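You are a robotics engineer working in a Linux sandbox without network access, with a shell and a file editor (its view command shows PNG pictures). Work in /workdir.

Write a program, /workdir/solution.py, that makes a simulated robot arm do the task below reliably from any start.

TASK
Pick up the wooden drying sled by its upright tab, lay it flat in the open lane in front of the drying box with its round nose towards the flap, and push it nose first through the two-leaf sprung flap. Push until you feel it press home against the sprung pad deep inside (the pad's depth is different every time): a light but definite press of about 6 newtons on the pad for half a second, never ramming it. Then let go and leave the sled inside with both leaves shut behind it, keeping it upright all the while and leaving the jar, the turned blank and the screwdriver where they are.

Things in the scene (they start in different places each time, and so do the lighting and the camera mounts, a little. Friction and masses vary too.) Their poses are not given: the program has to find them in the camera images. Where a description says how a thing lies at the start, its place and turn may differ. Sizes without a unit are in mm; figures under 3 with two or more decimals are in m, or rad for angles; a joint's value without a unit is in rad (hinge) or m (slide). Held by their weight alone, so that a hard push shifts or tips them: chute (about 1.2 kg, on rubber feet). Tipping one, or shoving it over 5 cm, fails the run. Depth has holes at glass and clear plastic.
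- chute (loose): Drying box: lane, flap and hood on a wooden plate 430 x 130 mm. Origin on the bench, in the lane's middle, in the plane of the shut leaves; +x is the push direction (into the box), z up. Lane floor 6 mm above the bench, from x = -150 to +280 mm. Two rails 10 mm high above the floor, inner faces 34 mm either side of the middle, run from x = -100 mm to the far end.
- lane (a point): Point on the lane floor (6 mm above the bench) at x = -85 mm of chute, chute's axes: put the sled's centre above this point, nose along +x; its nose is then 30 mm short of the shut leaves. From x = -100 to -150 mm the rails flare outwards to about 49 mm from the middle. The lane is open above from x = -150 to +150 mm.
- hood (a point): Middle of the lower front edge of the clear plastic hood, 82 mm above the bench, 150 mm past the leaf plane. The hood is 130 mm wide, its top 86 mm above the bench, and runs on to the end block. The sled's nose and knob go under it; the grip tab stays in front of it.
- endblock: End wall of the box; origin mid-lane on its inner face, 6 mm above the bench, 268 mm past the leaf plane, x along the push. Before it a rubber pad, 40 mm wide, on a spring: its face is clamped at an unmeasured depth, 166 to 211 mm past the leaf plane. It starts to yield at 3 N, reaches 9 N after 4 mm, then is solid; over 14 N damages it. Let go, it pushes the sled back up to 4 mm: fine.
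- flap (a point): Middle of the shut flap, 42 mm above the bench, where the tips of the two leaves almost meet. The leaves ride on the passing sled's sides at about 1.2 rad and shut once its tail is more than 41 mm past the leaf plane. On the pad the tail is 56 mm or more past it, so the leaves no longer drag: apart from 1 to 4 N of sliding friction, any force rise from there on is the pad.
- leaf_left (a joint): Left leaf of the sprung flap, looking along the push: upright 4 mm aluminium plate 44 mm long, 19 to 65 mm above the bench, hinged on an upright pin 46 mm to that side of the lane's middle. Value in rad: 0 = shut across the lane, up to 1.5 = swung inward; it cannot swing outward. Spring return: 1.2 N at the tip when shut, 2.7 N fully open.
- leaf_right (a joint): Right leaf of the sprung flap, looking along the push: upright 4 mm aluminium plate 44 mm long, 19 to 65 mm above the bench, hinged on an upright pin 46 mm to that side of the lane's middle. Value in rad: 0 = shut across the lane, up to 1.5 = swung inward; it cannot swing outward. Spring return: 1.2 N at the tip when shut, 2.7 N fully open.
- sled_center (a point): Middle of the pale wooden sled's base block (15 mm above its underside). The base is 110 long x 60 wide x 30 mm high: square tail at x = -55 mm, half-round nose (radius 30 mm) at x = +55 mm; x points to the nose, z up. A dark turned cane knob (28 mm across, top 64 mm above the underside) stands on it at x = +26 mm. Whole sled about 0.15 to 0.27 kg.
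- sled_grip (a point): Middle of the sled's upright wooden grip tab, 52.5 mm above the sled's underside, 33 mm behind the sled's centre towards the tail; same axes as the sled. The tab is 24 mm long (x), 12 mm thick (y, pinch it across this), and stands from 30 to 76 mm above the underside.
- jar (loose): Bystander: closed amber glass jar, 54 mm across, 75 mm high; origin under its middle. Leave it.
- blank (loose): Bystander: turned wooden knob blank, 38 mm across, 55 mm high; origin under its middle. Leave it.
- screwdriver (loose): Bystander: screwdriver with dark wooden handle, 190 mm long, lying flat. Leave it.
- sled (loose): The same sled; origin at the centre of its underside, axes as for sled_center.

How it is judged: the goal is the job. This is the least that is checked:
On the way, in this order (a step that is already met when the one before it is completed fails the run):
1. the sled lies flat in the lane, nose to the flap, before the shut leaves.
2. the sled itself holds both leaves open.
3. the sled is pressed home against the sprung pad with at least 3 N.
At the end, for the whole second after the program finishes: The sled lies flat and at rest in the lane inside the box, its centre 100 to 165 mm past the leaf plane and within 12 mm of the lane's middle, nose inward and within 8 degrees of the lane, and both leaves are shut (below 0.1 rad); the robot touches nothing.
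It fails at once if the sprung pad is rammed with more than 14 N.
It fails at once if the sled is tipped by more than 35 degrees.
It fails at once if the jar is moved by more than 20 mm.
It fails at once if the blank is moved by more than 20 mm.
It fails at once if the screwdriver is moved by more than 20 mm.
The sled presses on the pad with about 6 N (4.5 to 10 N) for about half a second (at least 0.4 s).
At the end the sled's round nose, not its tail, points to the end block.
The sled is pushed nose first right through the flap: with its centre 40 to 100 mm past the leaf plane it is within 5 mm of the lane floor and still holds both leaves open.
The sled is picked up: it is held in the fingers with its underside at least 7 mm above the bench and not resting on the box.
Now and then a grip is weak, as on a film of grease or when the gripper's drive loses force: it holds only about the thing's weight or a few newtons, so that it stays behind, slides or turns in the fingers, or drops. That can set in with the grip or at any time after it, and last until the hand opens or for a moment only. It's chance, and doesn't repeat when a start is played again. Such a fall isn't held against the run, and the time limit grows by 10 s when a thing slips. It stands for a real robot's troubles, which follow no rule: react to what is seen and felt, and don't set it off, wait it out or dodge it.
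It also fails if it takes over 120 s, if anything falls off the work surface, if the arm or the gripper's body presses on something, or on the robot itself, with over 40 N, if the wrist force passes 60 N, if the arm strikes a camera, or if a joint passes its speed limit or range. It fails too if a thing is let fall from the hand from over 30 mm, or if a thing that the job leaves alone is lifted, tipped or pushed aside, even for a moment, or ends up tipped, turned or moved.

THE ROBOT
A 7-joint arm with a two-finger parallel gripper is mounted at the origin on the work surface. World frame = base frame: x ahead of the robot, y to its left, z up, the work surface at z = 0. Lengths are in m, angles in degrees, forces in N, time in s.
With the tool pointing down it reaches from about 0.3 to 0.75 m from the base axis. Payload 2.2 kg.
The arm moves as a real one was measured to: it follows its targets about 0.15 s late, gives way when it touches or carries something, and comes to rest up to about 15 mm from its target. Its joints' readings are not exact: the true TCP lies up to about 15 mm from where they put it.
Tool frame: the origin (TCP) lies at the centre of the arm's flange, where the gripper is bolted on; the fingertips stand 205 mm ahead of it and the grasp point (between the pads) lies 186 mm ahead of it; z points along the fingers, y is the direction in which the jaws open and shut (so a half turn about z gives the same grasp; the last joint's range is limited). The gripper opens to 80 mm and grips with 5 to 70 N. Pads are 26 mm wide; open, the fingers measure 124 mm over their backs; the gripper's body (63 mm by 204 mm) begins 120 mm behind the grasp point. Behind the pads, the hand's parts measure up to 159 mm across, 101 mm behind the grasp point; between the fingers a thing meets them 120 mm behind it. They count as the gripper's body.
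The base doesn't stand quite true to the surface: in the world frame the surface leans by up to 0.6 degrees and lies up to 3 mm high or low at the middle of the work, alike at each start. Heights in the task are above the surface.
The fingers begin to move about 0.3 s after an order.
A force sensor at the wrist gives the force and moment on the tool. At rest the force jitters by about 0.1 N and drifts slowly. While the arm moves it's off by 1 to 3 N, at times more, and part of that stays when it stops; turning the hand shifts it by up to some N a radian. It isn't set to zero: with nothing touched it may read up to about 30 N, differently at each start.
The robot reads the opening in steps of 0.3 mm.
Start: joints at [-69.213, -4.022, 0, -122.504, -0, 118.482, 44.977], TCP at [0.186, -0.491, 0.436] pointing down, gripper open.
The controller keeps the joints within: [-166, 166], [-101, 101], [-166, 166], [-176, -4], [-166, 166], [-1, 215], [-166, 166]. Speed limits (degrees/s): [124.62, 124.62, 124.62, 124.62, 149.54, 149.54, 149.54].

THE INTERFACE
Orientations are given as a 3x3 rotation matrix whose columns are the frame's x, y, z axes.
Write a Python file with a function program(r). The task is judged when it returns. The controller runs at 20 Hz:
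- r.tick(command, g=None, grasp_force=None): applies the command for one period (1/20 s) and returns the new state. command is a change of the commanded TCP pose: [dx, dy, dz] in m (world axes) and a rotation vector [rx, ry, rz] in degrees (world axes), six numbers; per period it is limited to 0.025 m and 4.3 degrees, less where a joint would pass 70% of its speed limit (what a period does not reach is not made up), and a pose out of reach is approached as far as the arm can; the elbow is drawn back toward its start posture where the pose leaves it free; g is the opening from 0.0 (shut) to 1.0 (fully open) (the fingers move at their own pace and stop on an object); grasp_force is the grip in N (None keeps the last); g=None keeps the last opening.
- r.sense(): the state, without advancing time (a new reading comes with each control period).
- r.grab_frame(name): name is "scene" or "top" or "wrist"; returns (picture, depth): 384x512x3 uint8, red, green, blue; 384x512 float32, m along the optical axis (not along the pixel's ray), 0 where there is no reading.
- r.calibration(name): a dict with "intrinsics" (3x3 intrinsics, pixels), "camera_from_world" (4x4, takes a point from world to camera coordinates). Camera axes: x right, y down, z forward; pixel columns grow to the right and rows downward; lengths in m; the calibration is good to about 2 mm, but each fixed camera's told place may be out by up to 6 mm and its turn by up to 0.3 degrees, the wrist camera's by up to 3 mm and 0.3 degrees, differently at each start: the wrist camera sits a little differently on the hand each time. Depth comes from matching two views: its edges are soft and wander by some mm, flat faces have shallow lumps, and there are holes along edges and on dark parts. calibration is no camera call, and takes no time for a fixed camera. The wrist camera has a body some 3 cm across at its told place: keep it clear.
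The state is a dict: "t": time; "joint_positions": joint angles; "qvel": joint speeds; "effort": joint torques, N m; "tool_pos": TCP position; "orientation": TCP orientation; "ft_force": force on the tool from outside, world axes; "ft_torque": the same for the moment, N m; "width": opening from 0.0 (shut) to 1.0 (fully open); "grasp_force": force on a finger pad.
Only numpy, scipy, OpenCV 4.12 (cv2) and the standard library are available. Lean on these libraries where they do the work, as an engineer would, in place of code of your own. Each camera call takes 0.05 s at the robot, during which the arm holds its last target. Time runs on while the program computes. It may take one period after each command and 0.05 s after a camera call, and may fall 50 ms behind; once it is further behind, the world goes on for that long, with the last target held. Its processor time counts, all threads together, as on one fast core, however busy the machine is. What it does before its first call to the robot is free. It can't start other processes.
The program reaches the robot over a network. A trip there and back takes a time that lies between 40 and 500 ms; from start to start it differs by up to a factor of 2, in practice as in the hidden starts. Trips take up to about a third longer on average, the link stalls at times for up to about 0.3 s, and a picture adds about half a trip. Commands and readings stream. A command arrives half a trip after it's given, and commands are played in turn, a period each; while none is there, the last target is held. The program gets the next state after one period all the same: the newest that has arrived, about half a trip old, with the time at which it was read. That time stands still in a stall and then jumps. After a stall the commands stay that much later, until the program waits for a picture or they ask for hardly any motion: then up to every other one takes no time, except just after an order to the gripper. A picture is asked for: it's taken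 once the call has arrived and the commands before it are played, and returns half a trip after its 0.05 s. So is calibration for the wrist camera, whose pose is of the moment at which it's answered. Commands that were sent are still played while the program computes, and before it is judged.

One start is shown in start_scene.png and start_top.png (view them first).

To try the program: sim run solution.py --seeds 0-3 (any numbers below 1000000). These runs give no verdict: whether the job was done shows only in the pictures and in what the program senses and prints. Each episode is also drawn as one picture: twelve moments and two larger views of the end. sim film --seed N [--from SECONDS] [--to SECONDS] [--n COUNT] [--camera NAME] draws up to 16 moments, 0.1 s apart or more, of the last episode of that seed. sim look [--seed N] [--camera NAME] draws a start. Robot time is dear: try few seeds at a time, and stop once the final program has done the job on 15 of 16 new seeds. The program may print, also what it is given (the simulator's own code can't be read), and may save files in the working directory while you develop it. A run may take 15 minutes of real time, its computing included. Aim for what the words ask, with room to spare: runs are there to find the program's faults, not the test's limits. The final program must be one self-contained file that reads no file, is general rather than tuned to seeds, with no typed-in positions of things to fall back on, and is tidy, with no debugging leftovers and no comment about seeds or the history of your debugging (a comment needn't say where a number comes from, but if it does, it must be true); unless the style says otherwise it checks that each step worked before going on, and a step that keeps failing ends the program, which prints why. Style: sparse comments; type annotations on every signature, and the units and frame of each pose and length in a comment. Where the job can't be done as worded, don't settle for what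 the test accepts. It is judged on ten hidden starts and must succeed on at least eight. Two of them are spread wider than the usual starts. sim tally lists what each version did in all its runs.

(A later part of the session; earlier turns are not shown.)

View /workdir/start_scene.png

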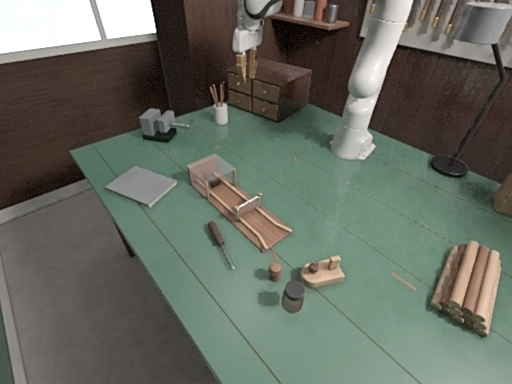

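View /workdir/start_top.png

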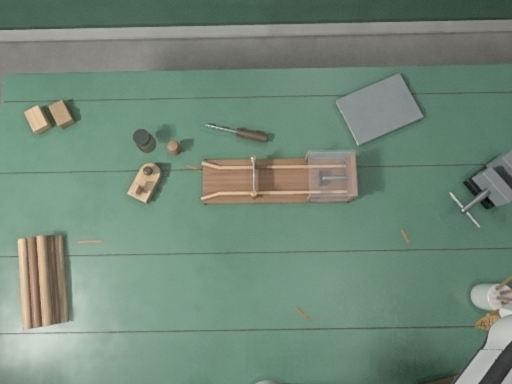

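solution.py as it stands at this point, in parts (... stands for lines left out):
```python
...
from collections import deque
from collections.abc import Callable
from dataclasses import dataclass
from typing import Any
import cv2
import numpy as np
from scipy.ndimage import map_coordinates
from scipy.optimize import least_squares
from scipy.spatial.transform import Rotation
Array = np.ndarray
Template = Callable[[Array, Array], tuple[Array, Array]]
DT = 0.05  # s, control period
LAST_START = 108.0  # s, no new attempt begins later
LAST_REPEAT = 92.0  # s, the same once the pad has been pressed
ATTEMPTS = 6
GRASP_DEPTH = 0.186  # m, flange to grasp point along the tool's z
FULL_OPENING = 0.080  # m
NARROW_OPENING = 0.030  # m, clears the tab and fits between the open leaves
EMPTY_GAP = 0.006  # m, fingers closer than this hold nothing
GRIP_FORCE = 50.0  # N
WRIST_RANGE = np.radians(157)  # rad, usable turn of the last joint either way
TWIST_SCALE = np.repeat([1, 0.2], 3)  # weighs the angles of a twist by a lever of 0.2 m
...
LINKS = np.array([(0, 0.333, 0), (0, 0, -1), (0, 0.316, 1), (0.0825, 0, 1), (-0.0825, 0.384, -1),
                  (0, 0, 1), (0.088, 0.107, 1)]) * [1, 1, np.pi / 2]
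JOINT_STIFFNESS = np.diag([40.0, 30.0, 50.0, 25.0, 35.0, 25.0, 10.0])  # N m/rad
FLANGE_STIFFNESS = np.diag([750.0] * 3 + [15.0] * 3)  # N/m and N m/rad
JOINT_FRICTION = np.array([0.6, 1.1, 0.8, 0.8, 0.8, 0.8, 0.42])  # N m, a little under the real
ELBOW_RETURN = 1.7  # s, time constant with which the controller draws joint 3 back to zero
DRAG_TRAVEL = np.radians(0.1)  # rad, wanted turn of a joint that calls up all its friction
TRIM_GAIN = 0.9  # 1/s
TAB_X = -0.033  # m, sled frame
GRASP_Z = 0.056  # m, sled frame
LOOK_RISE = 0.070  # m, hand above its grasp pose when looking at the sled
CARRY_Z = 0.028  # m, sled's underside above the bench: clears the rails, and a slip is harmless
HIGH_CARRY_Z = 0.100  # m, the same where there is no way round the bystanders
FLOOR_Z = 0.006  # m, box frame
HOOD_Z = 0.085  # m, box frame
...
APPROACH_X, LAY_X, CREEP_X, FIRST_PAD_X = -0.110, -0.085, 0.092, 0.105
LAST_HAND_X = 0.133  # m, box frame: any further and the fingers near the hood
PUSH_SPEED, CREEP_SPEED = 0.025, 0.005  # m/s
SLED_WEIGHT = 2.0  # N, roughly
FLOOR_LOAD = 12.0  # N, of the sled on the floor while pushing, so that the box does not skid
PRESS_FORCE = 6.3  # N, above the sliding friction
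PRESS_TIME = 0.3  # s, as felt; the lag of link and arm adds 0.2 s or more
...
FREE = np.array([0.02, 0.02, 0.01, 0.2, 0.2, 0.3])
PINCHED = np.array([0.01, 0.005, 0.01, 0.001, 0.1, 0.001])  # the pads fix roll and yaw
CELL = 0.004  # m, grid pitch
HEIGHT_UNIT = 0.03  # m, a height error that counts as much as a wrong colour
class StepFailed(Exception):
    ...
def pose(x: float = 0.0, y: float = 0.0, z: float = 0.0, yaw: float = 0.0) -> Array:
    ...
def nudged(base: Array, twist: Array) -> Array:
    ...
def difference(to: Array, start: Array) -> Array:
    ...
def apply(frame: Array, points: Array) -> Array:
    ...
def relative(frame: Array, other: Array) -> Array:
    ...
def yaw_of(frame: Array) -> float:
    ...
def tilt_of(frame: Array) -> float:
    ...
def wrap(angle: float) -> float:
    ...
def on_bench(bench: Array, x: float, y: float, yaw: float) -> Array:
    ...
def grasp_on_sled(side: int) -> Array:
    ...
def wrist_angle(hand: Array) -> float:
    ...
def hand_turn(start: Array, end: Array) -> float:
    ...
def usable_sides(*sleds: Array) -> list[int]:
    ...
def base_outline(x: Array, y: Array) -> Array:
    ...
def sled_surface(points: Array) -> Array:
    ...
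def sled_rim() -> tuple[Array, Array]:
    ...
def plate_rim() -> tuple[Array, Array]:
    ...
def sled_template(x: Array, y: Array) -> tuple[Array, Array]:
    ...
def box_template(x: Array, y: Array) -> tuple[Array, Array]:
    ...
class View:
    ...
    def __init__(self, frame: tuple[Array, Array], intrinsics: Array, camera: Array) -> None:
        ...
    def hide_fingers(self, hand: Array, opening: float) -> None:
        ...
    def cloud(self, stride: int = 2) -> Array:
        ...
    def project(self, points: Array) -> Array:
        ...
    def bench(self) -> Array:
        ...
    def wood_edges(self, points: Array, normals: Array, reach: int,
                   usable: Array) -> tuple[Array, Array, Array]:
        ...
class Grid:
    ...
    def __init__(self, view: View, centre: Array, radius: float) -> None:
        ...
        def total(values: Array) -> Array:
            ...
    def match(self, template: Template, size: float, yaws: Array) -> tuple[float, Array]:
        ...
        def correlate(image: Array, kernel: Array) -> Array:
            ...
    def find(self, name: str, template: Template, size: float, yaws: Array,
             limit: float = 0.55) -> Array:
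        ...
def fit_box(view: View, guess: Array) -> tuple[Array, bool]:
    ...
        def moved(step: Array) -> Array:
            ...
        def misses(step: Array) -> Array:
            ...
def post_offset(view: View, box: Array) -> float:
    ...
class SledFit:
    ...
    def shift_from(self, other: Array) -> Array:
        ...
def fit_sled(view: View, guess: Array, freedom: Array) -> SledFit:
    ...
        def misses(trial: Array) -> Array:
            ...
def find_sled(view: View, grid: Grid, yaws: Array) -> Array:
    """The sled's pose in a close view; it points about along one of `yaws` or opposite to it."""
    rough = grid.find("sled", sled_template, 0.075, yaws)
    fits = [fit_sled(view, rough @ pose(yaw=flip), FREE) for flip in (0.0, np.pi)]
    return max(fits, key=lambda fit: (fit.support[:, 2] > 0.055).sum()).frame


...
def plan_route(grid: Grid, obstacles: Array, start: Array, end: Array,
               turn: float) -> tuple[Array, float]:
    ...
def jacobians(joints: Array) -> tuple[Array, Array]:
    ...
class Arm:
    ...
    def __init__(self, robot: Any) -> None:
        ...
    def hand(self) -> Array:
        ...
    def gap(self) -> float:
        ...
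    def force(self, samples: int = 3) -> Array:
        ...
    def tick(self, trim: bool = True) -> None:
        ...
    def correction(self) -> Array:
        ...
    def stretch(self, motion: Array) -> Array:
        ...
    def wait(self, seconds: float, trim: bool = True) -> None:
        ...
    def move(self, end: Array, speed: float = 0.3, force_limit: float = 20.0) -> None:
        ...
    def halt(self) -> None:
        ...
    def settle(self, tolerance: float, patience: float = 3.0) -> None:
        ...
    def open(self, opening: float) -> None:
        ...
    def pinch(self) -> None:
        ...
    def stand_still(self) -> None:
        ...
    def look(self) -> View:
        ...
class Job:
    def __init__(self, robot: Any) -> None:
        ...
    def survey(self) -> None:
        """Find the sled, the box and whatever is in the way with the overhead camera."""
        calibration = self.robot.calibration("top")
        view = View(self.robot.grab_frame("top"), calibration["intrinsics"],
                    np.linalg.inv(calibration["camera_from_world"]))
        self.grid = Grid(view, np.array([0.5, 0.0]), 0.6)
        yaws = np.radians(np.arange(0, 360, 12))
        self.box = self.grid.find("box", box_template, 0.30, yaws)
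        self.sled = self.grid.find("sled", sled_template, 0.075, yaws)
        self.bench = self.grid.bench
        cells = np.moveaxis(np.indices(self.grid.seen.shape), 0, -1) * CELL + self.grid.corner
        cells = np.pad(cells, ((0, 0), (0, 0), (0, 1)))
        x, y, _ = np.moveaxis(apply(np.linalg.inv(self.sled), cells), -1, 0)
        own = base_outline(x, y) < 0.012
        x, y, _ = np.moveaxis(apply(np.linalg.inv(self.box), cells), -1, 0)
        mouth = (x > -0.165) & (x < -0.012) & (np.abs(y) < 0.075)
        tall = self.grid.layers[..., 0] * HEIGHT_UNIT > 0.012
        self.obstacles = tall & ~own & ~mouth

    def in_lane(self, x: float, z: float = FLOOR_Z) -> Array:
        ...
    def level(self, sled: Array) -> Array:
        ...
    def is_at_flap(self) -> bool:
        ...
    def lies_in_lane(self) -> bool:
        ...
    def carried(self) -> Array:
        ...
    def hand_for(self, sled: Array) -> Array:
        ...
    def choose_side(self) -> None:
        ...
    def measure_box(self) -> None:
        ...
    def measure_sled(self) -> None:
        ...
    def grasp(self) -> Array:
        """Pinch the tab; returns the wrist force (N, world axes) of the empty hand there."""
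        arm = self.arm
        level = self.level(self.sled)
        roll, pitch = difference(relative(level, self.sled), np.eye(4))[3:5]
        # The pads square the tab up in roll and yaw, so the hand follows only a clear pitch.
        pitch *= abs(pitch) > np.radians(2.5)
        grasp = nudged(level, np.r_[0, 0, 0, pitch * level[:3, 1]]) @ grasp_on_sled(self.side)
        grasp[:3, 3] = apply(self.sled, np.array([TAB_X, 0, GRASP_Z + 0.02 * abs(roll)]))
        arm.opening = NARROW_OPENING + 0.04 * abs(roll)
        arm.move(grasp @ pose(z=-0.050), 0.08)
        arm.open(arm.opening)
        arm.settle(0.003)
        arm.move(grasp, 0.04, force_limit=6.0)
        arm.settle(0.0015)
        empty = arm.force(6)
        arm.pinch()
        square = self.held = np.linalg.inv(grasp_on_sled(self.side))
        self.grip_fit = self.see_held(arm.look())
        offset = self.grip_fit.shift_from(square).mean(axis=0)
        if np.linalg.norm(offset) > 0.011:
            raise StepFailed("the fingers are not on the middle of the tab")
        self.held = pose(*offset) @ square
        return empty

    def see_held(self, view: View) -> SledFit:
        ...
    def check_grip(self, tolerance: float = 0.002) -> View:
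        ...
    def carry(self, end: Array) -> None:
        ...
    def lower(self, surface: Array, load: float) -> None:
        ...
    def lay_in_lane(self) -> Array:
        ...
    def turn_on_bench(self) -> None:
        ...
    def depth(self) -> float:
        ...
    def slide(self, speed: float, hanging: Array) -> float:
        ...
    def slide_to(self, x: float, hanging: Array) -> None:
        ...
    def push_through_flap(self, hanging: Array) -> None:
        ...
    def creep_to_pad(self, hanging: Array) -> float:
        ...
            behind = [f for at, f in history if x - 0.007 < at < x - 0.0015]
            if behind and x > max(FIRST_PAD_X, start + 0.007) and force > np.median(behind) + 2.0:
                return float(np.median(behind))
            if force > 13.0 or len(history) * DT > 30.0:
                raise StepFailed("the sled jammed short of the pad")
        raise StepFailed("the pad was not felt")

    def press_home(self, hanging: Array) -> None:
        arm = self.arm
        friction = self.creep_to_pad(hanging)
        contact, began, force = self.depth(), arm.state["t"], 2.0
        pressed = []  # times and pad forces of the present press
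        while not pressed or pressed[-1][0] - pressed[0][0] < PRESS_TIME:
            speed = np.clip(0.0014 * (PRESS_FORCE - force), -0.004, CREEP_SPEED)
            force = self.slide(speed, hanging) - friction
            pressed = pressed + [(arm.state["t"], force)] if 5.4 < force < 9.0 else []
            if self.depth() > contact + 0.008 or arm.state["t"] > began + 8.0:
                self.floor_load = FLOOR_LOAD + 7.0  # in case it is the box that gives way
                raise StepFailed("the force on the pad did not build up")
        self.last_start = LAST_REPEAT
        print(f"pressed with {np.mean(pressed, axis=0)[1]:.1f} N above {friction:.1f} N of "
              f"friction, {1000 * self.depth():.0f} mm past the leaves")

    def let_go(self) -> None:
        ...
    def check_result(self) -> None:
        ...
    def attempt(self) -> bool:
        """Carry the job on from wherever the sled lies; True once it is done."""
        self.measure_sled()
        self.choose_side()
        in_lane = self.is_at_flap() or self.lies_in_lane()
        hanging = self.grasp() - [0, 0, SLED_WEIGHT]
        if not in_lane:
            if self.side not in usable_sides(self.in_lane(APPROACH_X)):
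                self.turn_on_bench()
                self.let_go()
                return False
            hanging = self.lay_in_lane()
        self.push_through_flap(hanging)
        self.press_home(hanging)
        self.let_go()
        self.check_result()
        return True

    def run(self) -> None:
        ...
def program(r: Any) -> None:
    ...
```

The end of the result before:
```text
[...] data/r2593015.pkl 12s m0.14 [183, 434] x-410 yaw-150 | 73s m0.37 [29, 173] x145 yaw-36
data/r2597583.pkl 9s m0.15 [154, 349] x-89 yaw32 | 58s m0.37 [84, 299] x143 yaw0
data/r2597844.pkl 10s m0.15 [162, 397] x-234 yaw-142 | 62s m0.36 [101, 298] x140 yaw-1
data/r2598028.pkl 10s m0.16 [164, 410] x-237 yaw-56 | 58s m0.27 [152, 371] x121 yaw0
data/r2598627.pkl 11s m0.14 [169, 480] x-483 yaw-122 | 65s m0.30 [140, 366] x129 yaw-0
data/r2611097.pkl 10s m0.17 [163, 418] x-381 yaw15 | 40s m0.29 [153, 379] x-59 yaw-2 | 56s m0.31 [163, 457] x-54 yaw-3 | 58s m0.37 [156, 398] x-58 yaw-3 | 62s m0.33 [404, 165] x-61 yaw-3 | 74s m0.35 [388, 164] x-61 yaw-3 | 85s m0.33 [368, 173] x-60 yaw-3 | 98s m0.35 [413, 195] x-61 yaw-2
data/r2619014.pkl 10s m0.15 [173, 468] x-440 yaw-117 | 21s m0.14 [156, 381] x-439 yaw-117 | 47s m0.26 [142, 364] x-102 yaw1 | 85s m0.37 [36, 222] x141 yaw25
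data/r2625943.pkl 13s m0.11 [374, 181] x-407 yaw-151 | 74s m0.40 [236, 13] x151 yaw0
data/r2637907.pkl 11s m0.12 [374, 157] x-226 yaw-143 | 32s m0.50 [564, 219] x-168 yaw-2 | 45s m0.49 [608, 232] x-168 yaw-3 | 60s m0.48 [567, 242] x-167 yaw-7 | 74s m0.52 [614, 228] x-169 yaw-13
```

```bash
cd /workdir; python3 - <<'E'
s=open('solution.py').read()
def rep(a,b):
    global s
    assert s.count(a)==1,a
    s=s.replace(a,b)
rep('''0.075, yaws)
    fits = [fit_sled(view, rough @ pose(yaw=flip), FREE) for flip in (0.0, np.pi)]
    return max(fits, key=lambda fit: (fit.support[:, 2] > 0.055).sum()).frame
''','''0.075, yaws, limit=0.7)
    fits = [fit_sled(view, rough @ pose(yaw=flip), FREE) for flip in (0.0, np.pi)]
    on_tab_or_knob = [(fit.support[:, 2] > 0.055).sum() for fit in fits]
    if max(on_tab_or_knob) < 80:
        raise StepFailed("the sled's tab is not in view")
    return fits[np.argmax(on_tab_or_knob)].frame
''')
rep('pitch *= abs(pitch) > np.radians(2.5)','pitch *= abs(pitch) > np.radians(2.5) and not self.is_at_flap()')
open('solution.py','w').write(s)
E
cat > mk.sh <<'X'
mk(){ (cat solution.py harness.txt; echo "$2") > dev_$1.py; }
FWD='_i=Job.survey
def survey(self):_i(self);self.side=1
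Job.survey=survey'
X
. ./mk.sh
mk a "FAULT=make_fault((lambda j:'slide_to' in TAG and j.depth()>-0.045,11.9,9999),(lambda j:'slide_to' in TAG and j.depth()>0.04,13,9999))"
mk b "FAULT=make_fault((lambda j:'carry' in TAG and abs(j.arm.state['qvel'][6])>40,14,9999),(lambda j:TAG[-1]=='press_home',13,9999))"
mk c "WRIST_RANGE=np.radians(112)"
mk d "$FWD
FAULT=make_fault((lambda j:'carry' in TAG and j.depth()>-0.20,11.9,9999),(lambda j:TAG[-1]=='press_home',13,9999))"
(sim run dev_a.py --seeds 3 > a.txt; sim run dev_b.py --seeds 2 > b.txt; sim run dev_c.py --seeds 6 > c.txt; sim run dev_d.py --seeds 8 > d.txt); cat a.txt b.txt c.txt d.txt
```

```text
seed 3: ran (91.29 s, 2.23 s of it while the program computed)
  peaks (forces smoothed over 0.04 s; joint_speed as a share of its limit): {'wrist_N': 12.94, 'joint_speed': 0.33}
  printed:
    measure_sled 6.5-10.5 side -1 sled [-380.7  -81.9    9.7] [ 0.8  0.9 15.5] j7 -17
       held t 16.6 [-2.   0.2 -1.8] pitch 1.9 n 1207 slip 0.0
    grasp 10.5-16.6 side -1 sled [-382.1  -82.1    9.2] [ 0.9  0.6 15.5] j7 -19
       route [0.437 0.349] [0.517 0.109] clear 0.012 turn -15
    carry 16.6-23.1 side -1 sled [-129.1   -8.3   36.3] [ 0.9  0.5 -0. ] j7 -33
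    lower 26.4-28.8 side -1 sled [-85.6   0.3   6.3] [ 0.1  0.1 -0. ] j7 -36
    FAULT at 33.0 [11.9, 9999] slide_to x -44
       held t 34.3 [-21.6   2.1   6.2] pitch 1.3 n 2018 slip 22.0
    at 34.3 s: the sled has shifted in the fingers
    let_go 34.3-37.9 side -1 sled [-17.6  -5.7  -0.9] [-0.4 -0.1  0.2] j7 -44
    measure_sled 37.9-39.8 side -1 sled [-54.7  -2.8   6.4] [-0.   0.3 -1.6] j7 -44
       held t 45.6 [-7.   0.5 -0.1] pitch 2.1 n 1404 slip 5.2
    grasp 39.8-45.6 side -1 sled [-59.8  -1.3   7.2] [ 0.1 -0.  -1.6] j7 -37
    FAULT at 53.0 [13, 9999] slide_to x 49
       held t 55.5 [-5.2 -1.3  6. ] pitch 1.4 n 1494 slip 8.2
    at 55.5 s: the sled has shifted in the fingers
    let_go 55.5-58.9 side -1 sled [87.5 -1.7 -0.8] [-0.3 -0.  -0. ] j7 -55
    measure_sled 58.9-60.8 side -1 sled [83.7  0.3  6.4] [-0.1  0.3 -0.6] j7 -54
       held t 67.1 [-5.3 -0.6 -2.8] pitch 2.0 n 1382 slip 3.2
    grasp 60.8-67.1 side -1 sled [80.1  0.3  6.5] [ 0.1 -0.1 -0.5] j7 -53
    creep_to_pad 68.6-80.0 side -1 sled [143.2  -0.2   5.1] [-0.1  0.   0. ] j7 -61
    pressed with 5.6 N above 1.9 N of friction, 145 mm past the leaves
    let_go 81.8-85.2 side -1 sled [143.2   0.9   5.5] [-0.   0.1  0.4] j7 -61
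    measure_sled 85.2-87.3 side -1 sled [143.3   2.7   6.5] [0.  0.  0.2] j7 -61
    check_result 85.2-89.7 side -1 sled [143.3   2.7   6.5] [0.  0.  0.2] j7 -48
    done: the sled is home and both leaves are shut
    LOG data/r2656356.pkl
seed 3 drawn, picture: /workdir/pics/film_22_3.png
1 run
seed 2: ran (102.12 s, 2.17 s of it while the program computed)
  peaks (forces smoothed over 0.04 s; joint_speed as a share of its limit): {'wrist_N': 19.87, 'joint_speed': 0.44}
  printed:
    measure_sled 6.2-10.5 side -1 sled [-285.8  -12.6    5.7] [  0.3  -0.2 130. ] j7 -134
       held t 16.2 [-2.   1.1 -1.8] pitch 2.0 n 1261 slip 0.0
    grasp 10.5-16.2 side -1 sled [-287.7  -14.6    5.6] [  1.   0. 130.] j7 -137
       route [0.609 0.234] [0.569 0.214] clear 0.034 turn -130
    FAULT at 19.9 [14, 9999] carry x -256
       held t 22.3 [ 0.2 -6.1 -8.9] pitch -4.7 n 172 slip 12.7
    carry 16.2-22.3 side -1 sled [-259.3  -41.6   36.9] [1.7 1.1 0.6] j7 -10
    at 22.3 s: the sled has shifted in the fingers
    lower 23.7-28.3 side -1 sled [-263.1  -37.8   39.5] [2.4 1.6 0.9] j7 -7
    let_go 22.3-31.2 side -1 sled [-263.1  -37.8   39.5] [2.4 1.6 0.9] j7 -6
    measure_sled 31.2-33.0 side -1 sled [-264.  -43.    6.] [ 0.4  0.6 10.6] j7 -7
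       held t 38.3 [-2.6  1.  -1.2] pitch 1.8 n 1308 slip 0.9
    grasp 33.0-38.3 side -1 sled [-266.1  -42.8    6. ] [ 0.5  0.4 10.6] j7 -15
       route [0.574 0.221] [0.574 0.221] clear 0.042 turn -11
    carry 38.3-45.2 side -1 sled [-115.9   -2.1   33.8] [ 0.3  0.2 -0.3] j7 -20
    lower 48.5-50.9 side -1 sled [-85.4  -0.3   6.1] [ 0.   0.1 -0. ] j7 -22
    creep_to_pad 63.1-72.5 side -1 sled [129.7  -0.3   5.1] [-0.1  0.   0. ] j7 -44
    FAULT at 72.5 [13, 9999] press_home x 130
    at 73.3 s: the force on the pad did not build up
    let_go 73.3-76.8 side -1 sled [139.4  -4.1  -0.1] [-0.1 -0.1  0.1] j7 -45
    measure_sled 76.8-78.6 side -1 sled [130.4  -3.8   6.3] [-0.1  0.  -0.2] j7 -45
       held t 83.9 [-5.8  0.7 -1.3] pitch 2.0 n 1452 slip 3.1
    grasp 78.6-83.9 side -1 sled [126.6  -2.4   6.3] [ 0.  -0.1 -0.3] j7 -43
    creep_to_pad 85.9-91.8 side -1 sled [126.8   0.    5.7] [-0.   0.1 -0. ] j7 -44
    pressed with 5.6 N above 3.9 N of friction, 129 mm past the leaves
    let_go 93.4-96.7 side -1 sled [126.9   0.5   6.1] [0.  0.1 0.2] j7 -44
    measure_sled 96.7-98.4 side -1 sled [129.4   2.1   6.3] [ 0.2  0.1 -0. ] j7 -44
    check_result 96.7-100.6 side -1 sled [129.4   2.1   6.3] [ 0.2  0.1 -0. ] j7 -33
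    done: the sled is home and both leaves are shut
    LOG data/r2664746.pkl
seed 2 drawn, picture: /workdir/pics/film_23_2.png
1 run
seed 6: stopped at 130.01 s: out of time (130.01 s, 2.45 s of it while the program computed)
  peaks (forces smoothed over 0.04 s; joint_speed as a share of its limit): {'wrist_N': 12.63, 'joint_speed': 0.44}
  printed:
    measure_sled 7.1-10.9 side 1 sled [-409.4   20.4    9.4] [   0.7    1.4 -150.5] j7 -46
    grasp 10.9-16.5 side 1 sled [-409.3   20.8   10.1] [   0.4    1.5 -150.5] j7 -47
    at 16.5 s: the grip lost its force
    let_go 16.5-20.0 side 1 sled [-409.1   20.8   10.1] [   0.5    1.5 -150.5] j7 -48
    measure_sled 20.0-22.2 side 1 sled [-409.8   21.8    9.3] [   0.5    1.3 -150.4] j7 -48
       held t 28.4 [ 3.5 -0.7 -1.1] pitch 0.2 n 4511 slip 0.0
    grasp 22.2-28.4 side 1 sled [-413.6   21.2    9.2] [   0.3    1.3 -150.4] j7 -48
       route [0.653 0.275] [0.613 0.255] clear 0.021 turn 360
       route [0.653 0.275] [0.613 0.255] clear 0.021 turn -90
    carry 28.4-34.5 side 1 sled [-385.   -15.1   37.3] [  0.1  -1.7 120.2] j7 41
    lower 35.2-38.9 side 1 sled [-383.8  -14.7   37. ] [ -0.2  -2.1 120.5] j7 43
    let_go 34.5-41.8 side 1 sled [-383.8  -14.7   37. ] [ -0.2  -2.1 120.5] j7 44
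    measure_sled 41.8-44.0 side 1 sled [-383.7  -14.1    9.8] [  0.6  -0.3 120. ] j7 44
       held t 50.2 [-0.5 -0.6 -0.8] pitch 0.5 n 4302 slip 3.8
    grasp 44.0-50.2 side 1 sled [-382.7  -13.     9.4] [  0.8  -0.7 120.2] j7 43
       route [0.615 0.252] [0.615 0.252] clear 0.035 turn 360
       route [0.615 0.252] [0.615 0.252] clear 0.042 turn -90
    carry 50.2-55.7 side 1 sled [-381.2  -16.3   36.7] [ 0.4 -0.  30.2] j7 132
    lower 56.3-59.7 side 1 sled [-381.2  -16.3   36.7] [ 0.4 -0.  30.1] j7 135
    let_go 55.7-62.6 side 1 sled [-381.2  -16.3   36.7] [ 0.4 -0.  30.1] j7 135
    measure_sled 62.6-67.7 side -1 sled [-380.7  -11.1   10. ] [ 0.6  0.5 30.7] j7 -41
       held t 76.5 [-6.5  1.3 -2.9] pitch 2.7 n 1352 slip 85.4
    grasp 67.7-76.5 side -1 sled [-383.1  -10.8   10.7] [ 1.1 -0.6 30.8] j7 -44
       route [0.617 0.249] [0.617 0.249] clear 0.049 turn -31
       held t 78.7 [-6.7 -0.1 -4.5] pitch 7.4 n 1497 slip 2.9
    carry 76.5-78.7 side -1 sled [-382.7  -14.2   37.4] [ 0.7  0.5 30.7] j7 -45
    at 78.7 s: the sled has shifted in the fingers
    lower 79.3-82.7 side -1 sled [-382.7  -14.2   37.3] [ 0.7  0.5 30.7] j7 -45
    let_go 78.7-85.6 side -1 sled [-382.7  -14.2   37.3] [ 0.7  0.5 30.7] j7 -45
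    measure_sled 85.6-87.8 side -1 sled [-381.4  -12.1   10.5] [ 0.8  0.6 30.2] j7 -46
       held t 96.2 [-5.4  1.3 -1.7] pitch 2.2 n 1335 slip 1.2
    grasp 87.8-96.2 side -1 sled [-384.1  -12.1   10.3] [ 1.  -0.1 30.1] j7 -44
       route [0.616 0.25 ] [0.616 0.25 ] clear 0.049 turn -30
    carry 96.2-107.5 side -1 sled [-130.8   -1.6   38. ] [ 0.7  0.1 -0.3] j7 -37
    lower 111.4-114.1 side -1 sled [-85.9   0.4   6.2] [ 0.   0.1 -0. ] j7 -41
    creep_to_pad 128.1-129.8 side -1 sled [90.   0.3  6. ] [ 0.  -0.   0.1] j7 -57
    LOG data/r2674141.pkl
seed 6 drawn, picture: /workdir/pics/film_24_6.png
1 run
seed 8: ran (123.03 s, 2.58 s of it while the program computed)
  peaks (forces smoothed over 0.04 s; joint_speed as a share of its limit): {'wrist_N': 20.44, 'joint_speed': 0.46}
  printed:
    measure_sled 6.0-11.3 side 1 sled [-226.3   83.9    1.7] [   1.     0.7 -142.5] j7 -75
       held t 16.8 [ 3.6  0.1 -0.4] pitch -0.0 n 4601 slip 0.0
    grasp 11.3-16.8 side 1 sled [-228.8   82.2    1.7] [   1.     0.7 -142.4] j7 -78
       route [0.519 0.131] [0.519 0.131] clear 0.054 turn -218
       held t 23.6 [-17.5   0.1 -12.9] pitch 15.3 n 3508 slip 19.6
    carry 16.8-23.6 side 1 sled [-225.2   84.9   29.3] [ 0.9 -1.   0.5] j7 143
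    at 23.6 s: the sled has shifted in the fingers
    lower 24.2-26.2 side 1 sled [-224.4   85.2   29.6] [ 0.9 -1.6  0.9] j7 144
    let_go 23.6-28.8 side 1 sled [-224.4   85.2   29.6] [ 0.9 -1.6  0.9] j7 145
    measure_sled 28.8-30.5 side 1 sled [-226.6   85.     2.8] [0.5 0.  0.3] j7 145
       held t 35.8 [-2.2 -0.2 -0.3] pitch 0.2 n 4256 slip 5.6
    grasp 30.5-35.8 side 1 sled [-228.6   85.2    2.9] [ 0.6 -0.   0.3] j7 144
       route [0.52  0.131] [0.52  0.131] clear 0.054 turn -0
    FAULT at 39.7 [11.9, 9999] carry x -199
       held t 40.8 [ -7.    0.6 -14.9] pitch -4.8 n 3475 slip 17.0
    carry 35.8-40.8 side 1 sled [-169.2   41.7   31.5] [ 0.4  0.1 -0.3] j7 138
    at 40.8 s: the sled has shifted in the fingers
    lower 41.4-45.1 side 1 sled [-169.2   41.5   31.3] [ 0.3  0.1 -0.3] j7 138
    let_go 40.8-47.8 side 1 sled [-169.2   41.5   31.3] [ 0.3  0.1 -0.3] j7 138
    measure_sled 47.8-49.5 side 1 sled [-168.5   42.3   12.4] [  0.1 -12.9  -0.4] j7 139
       held t 55.3 [-2.   0.4  0.9] pitch 0.2 n 4256 slip 1.2
    grasp 49.5-55.3 side 1 sled [-170.5   43.1   12.9] [  0.  -12.9  -0.3] j7 162
       route [0.489 0.068] [0.489 0.068] clear 0.058 turn 0
    carry 55.3-59.6 side 1 sled [-114.2    4.2   27.1] [-0.3 -0.1 -0.2] j7 132
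    lower 62.7-65.1 side 1 sled [-85.3   0.2   6.3] [0. 0. 0.] j7 127
       held t 72.5 [-1.1 -0.9  0.1] pitch -0.0 n 4433 slip 1.2
       held t 77.2 [-1.  -0.8  0.2] pitch -0.1 n 4374 slip 1.0
    creep_to_pad 77.2-88.8 side 1 sled [139.5  -0.2   5.3] [-0.1  0.1  0.1] j7 104
    FAULT at 88.8 [13, 9999] press_home x 140
    at 91.8 s: the force on the pad did not build up
    let_go 91.8-95.4 side 1 sled [148.2  -1.6  -0.2] [-0.1  0.2  0. ] j7 103
    measure_sled 95.4-97.4 side 1 sled [139.3  -1.2   6.6] [-0.  -0.2 -0.4] j7 108
       held t 102.9 [-0.2 -0.2  0.1] pitch -0.3 n 1672 slip 1.7
    grasp 97.4-102.9 side 1 sled [138.   -0.2   5.9] [ 0.1  0.  -0.2] j7 104
    creep_to_pad 104.9-111.5 side 1 sled [138.1   0.2   5.3] [-0.2  0.2  0. ] j7 104
    pressed with 5.6 N above 5.3 N of friction, 140 mm past the leaves
    let_go 114.4-117.6 side 1 sled [138.8   1.1   5.7] [-0.1  0.2  0.3] j7 103
    measure_sled 117.6-119.5 side 1 sled [137.3   0.1   6.5] [ 0.1 -0.1 -0.4] j7 109
    check_result 117.6-121.5 side 1 sled [137.3   0.1   6.5] [ 0.1 -0.1 -0.4] j7 115
    done: the sled is home and both leaves are shut
    LOG data/r2684456.pkl
seed 8 drawn, picture: /workdir/pics/film_25_8.png
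1 run
```

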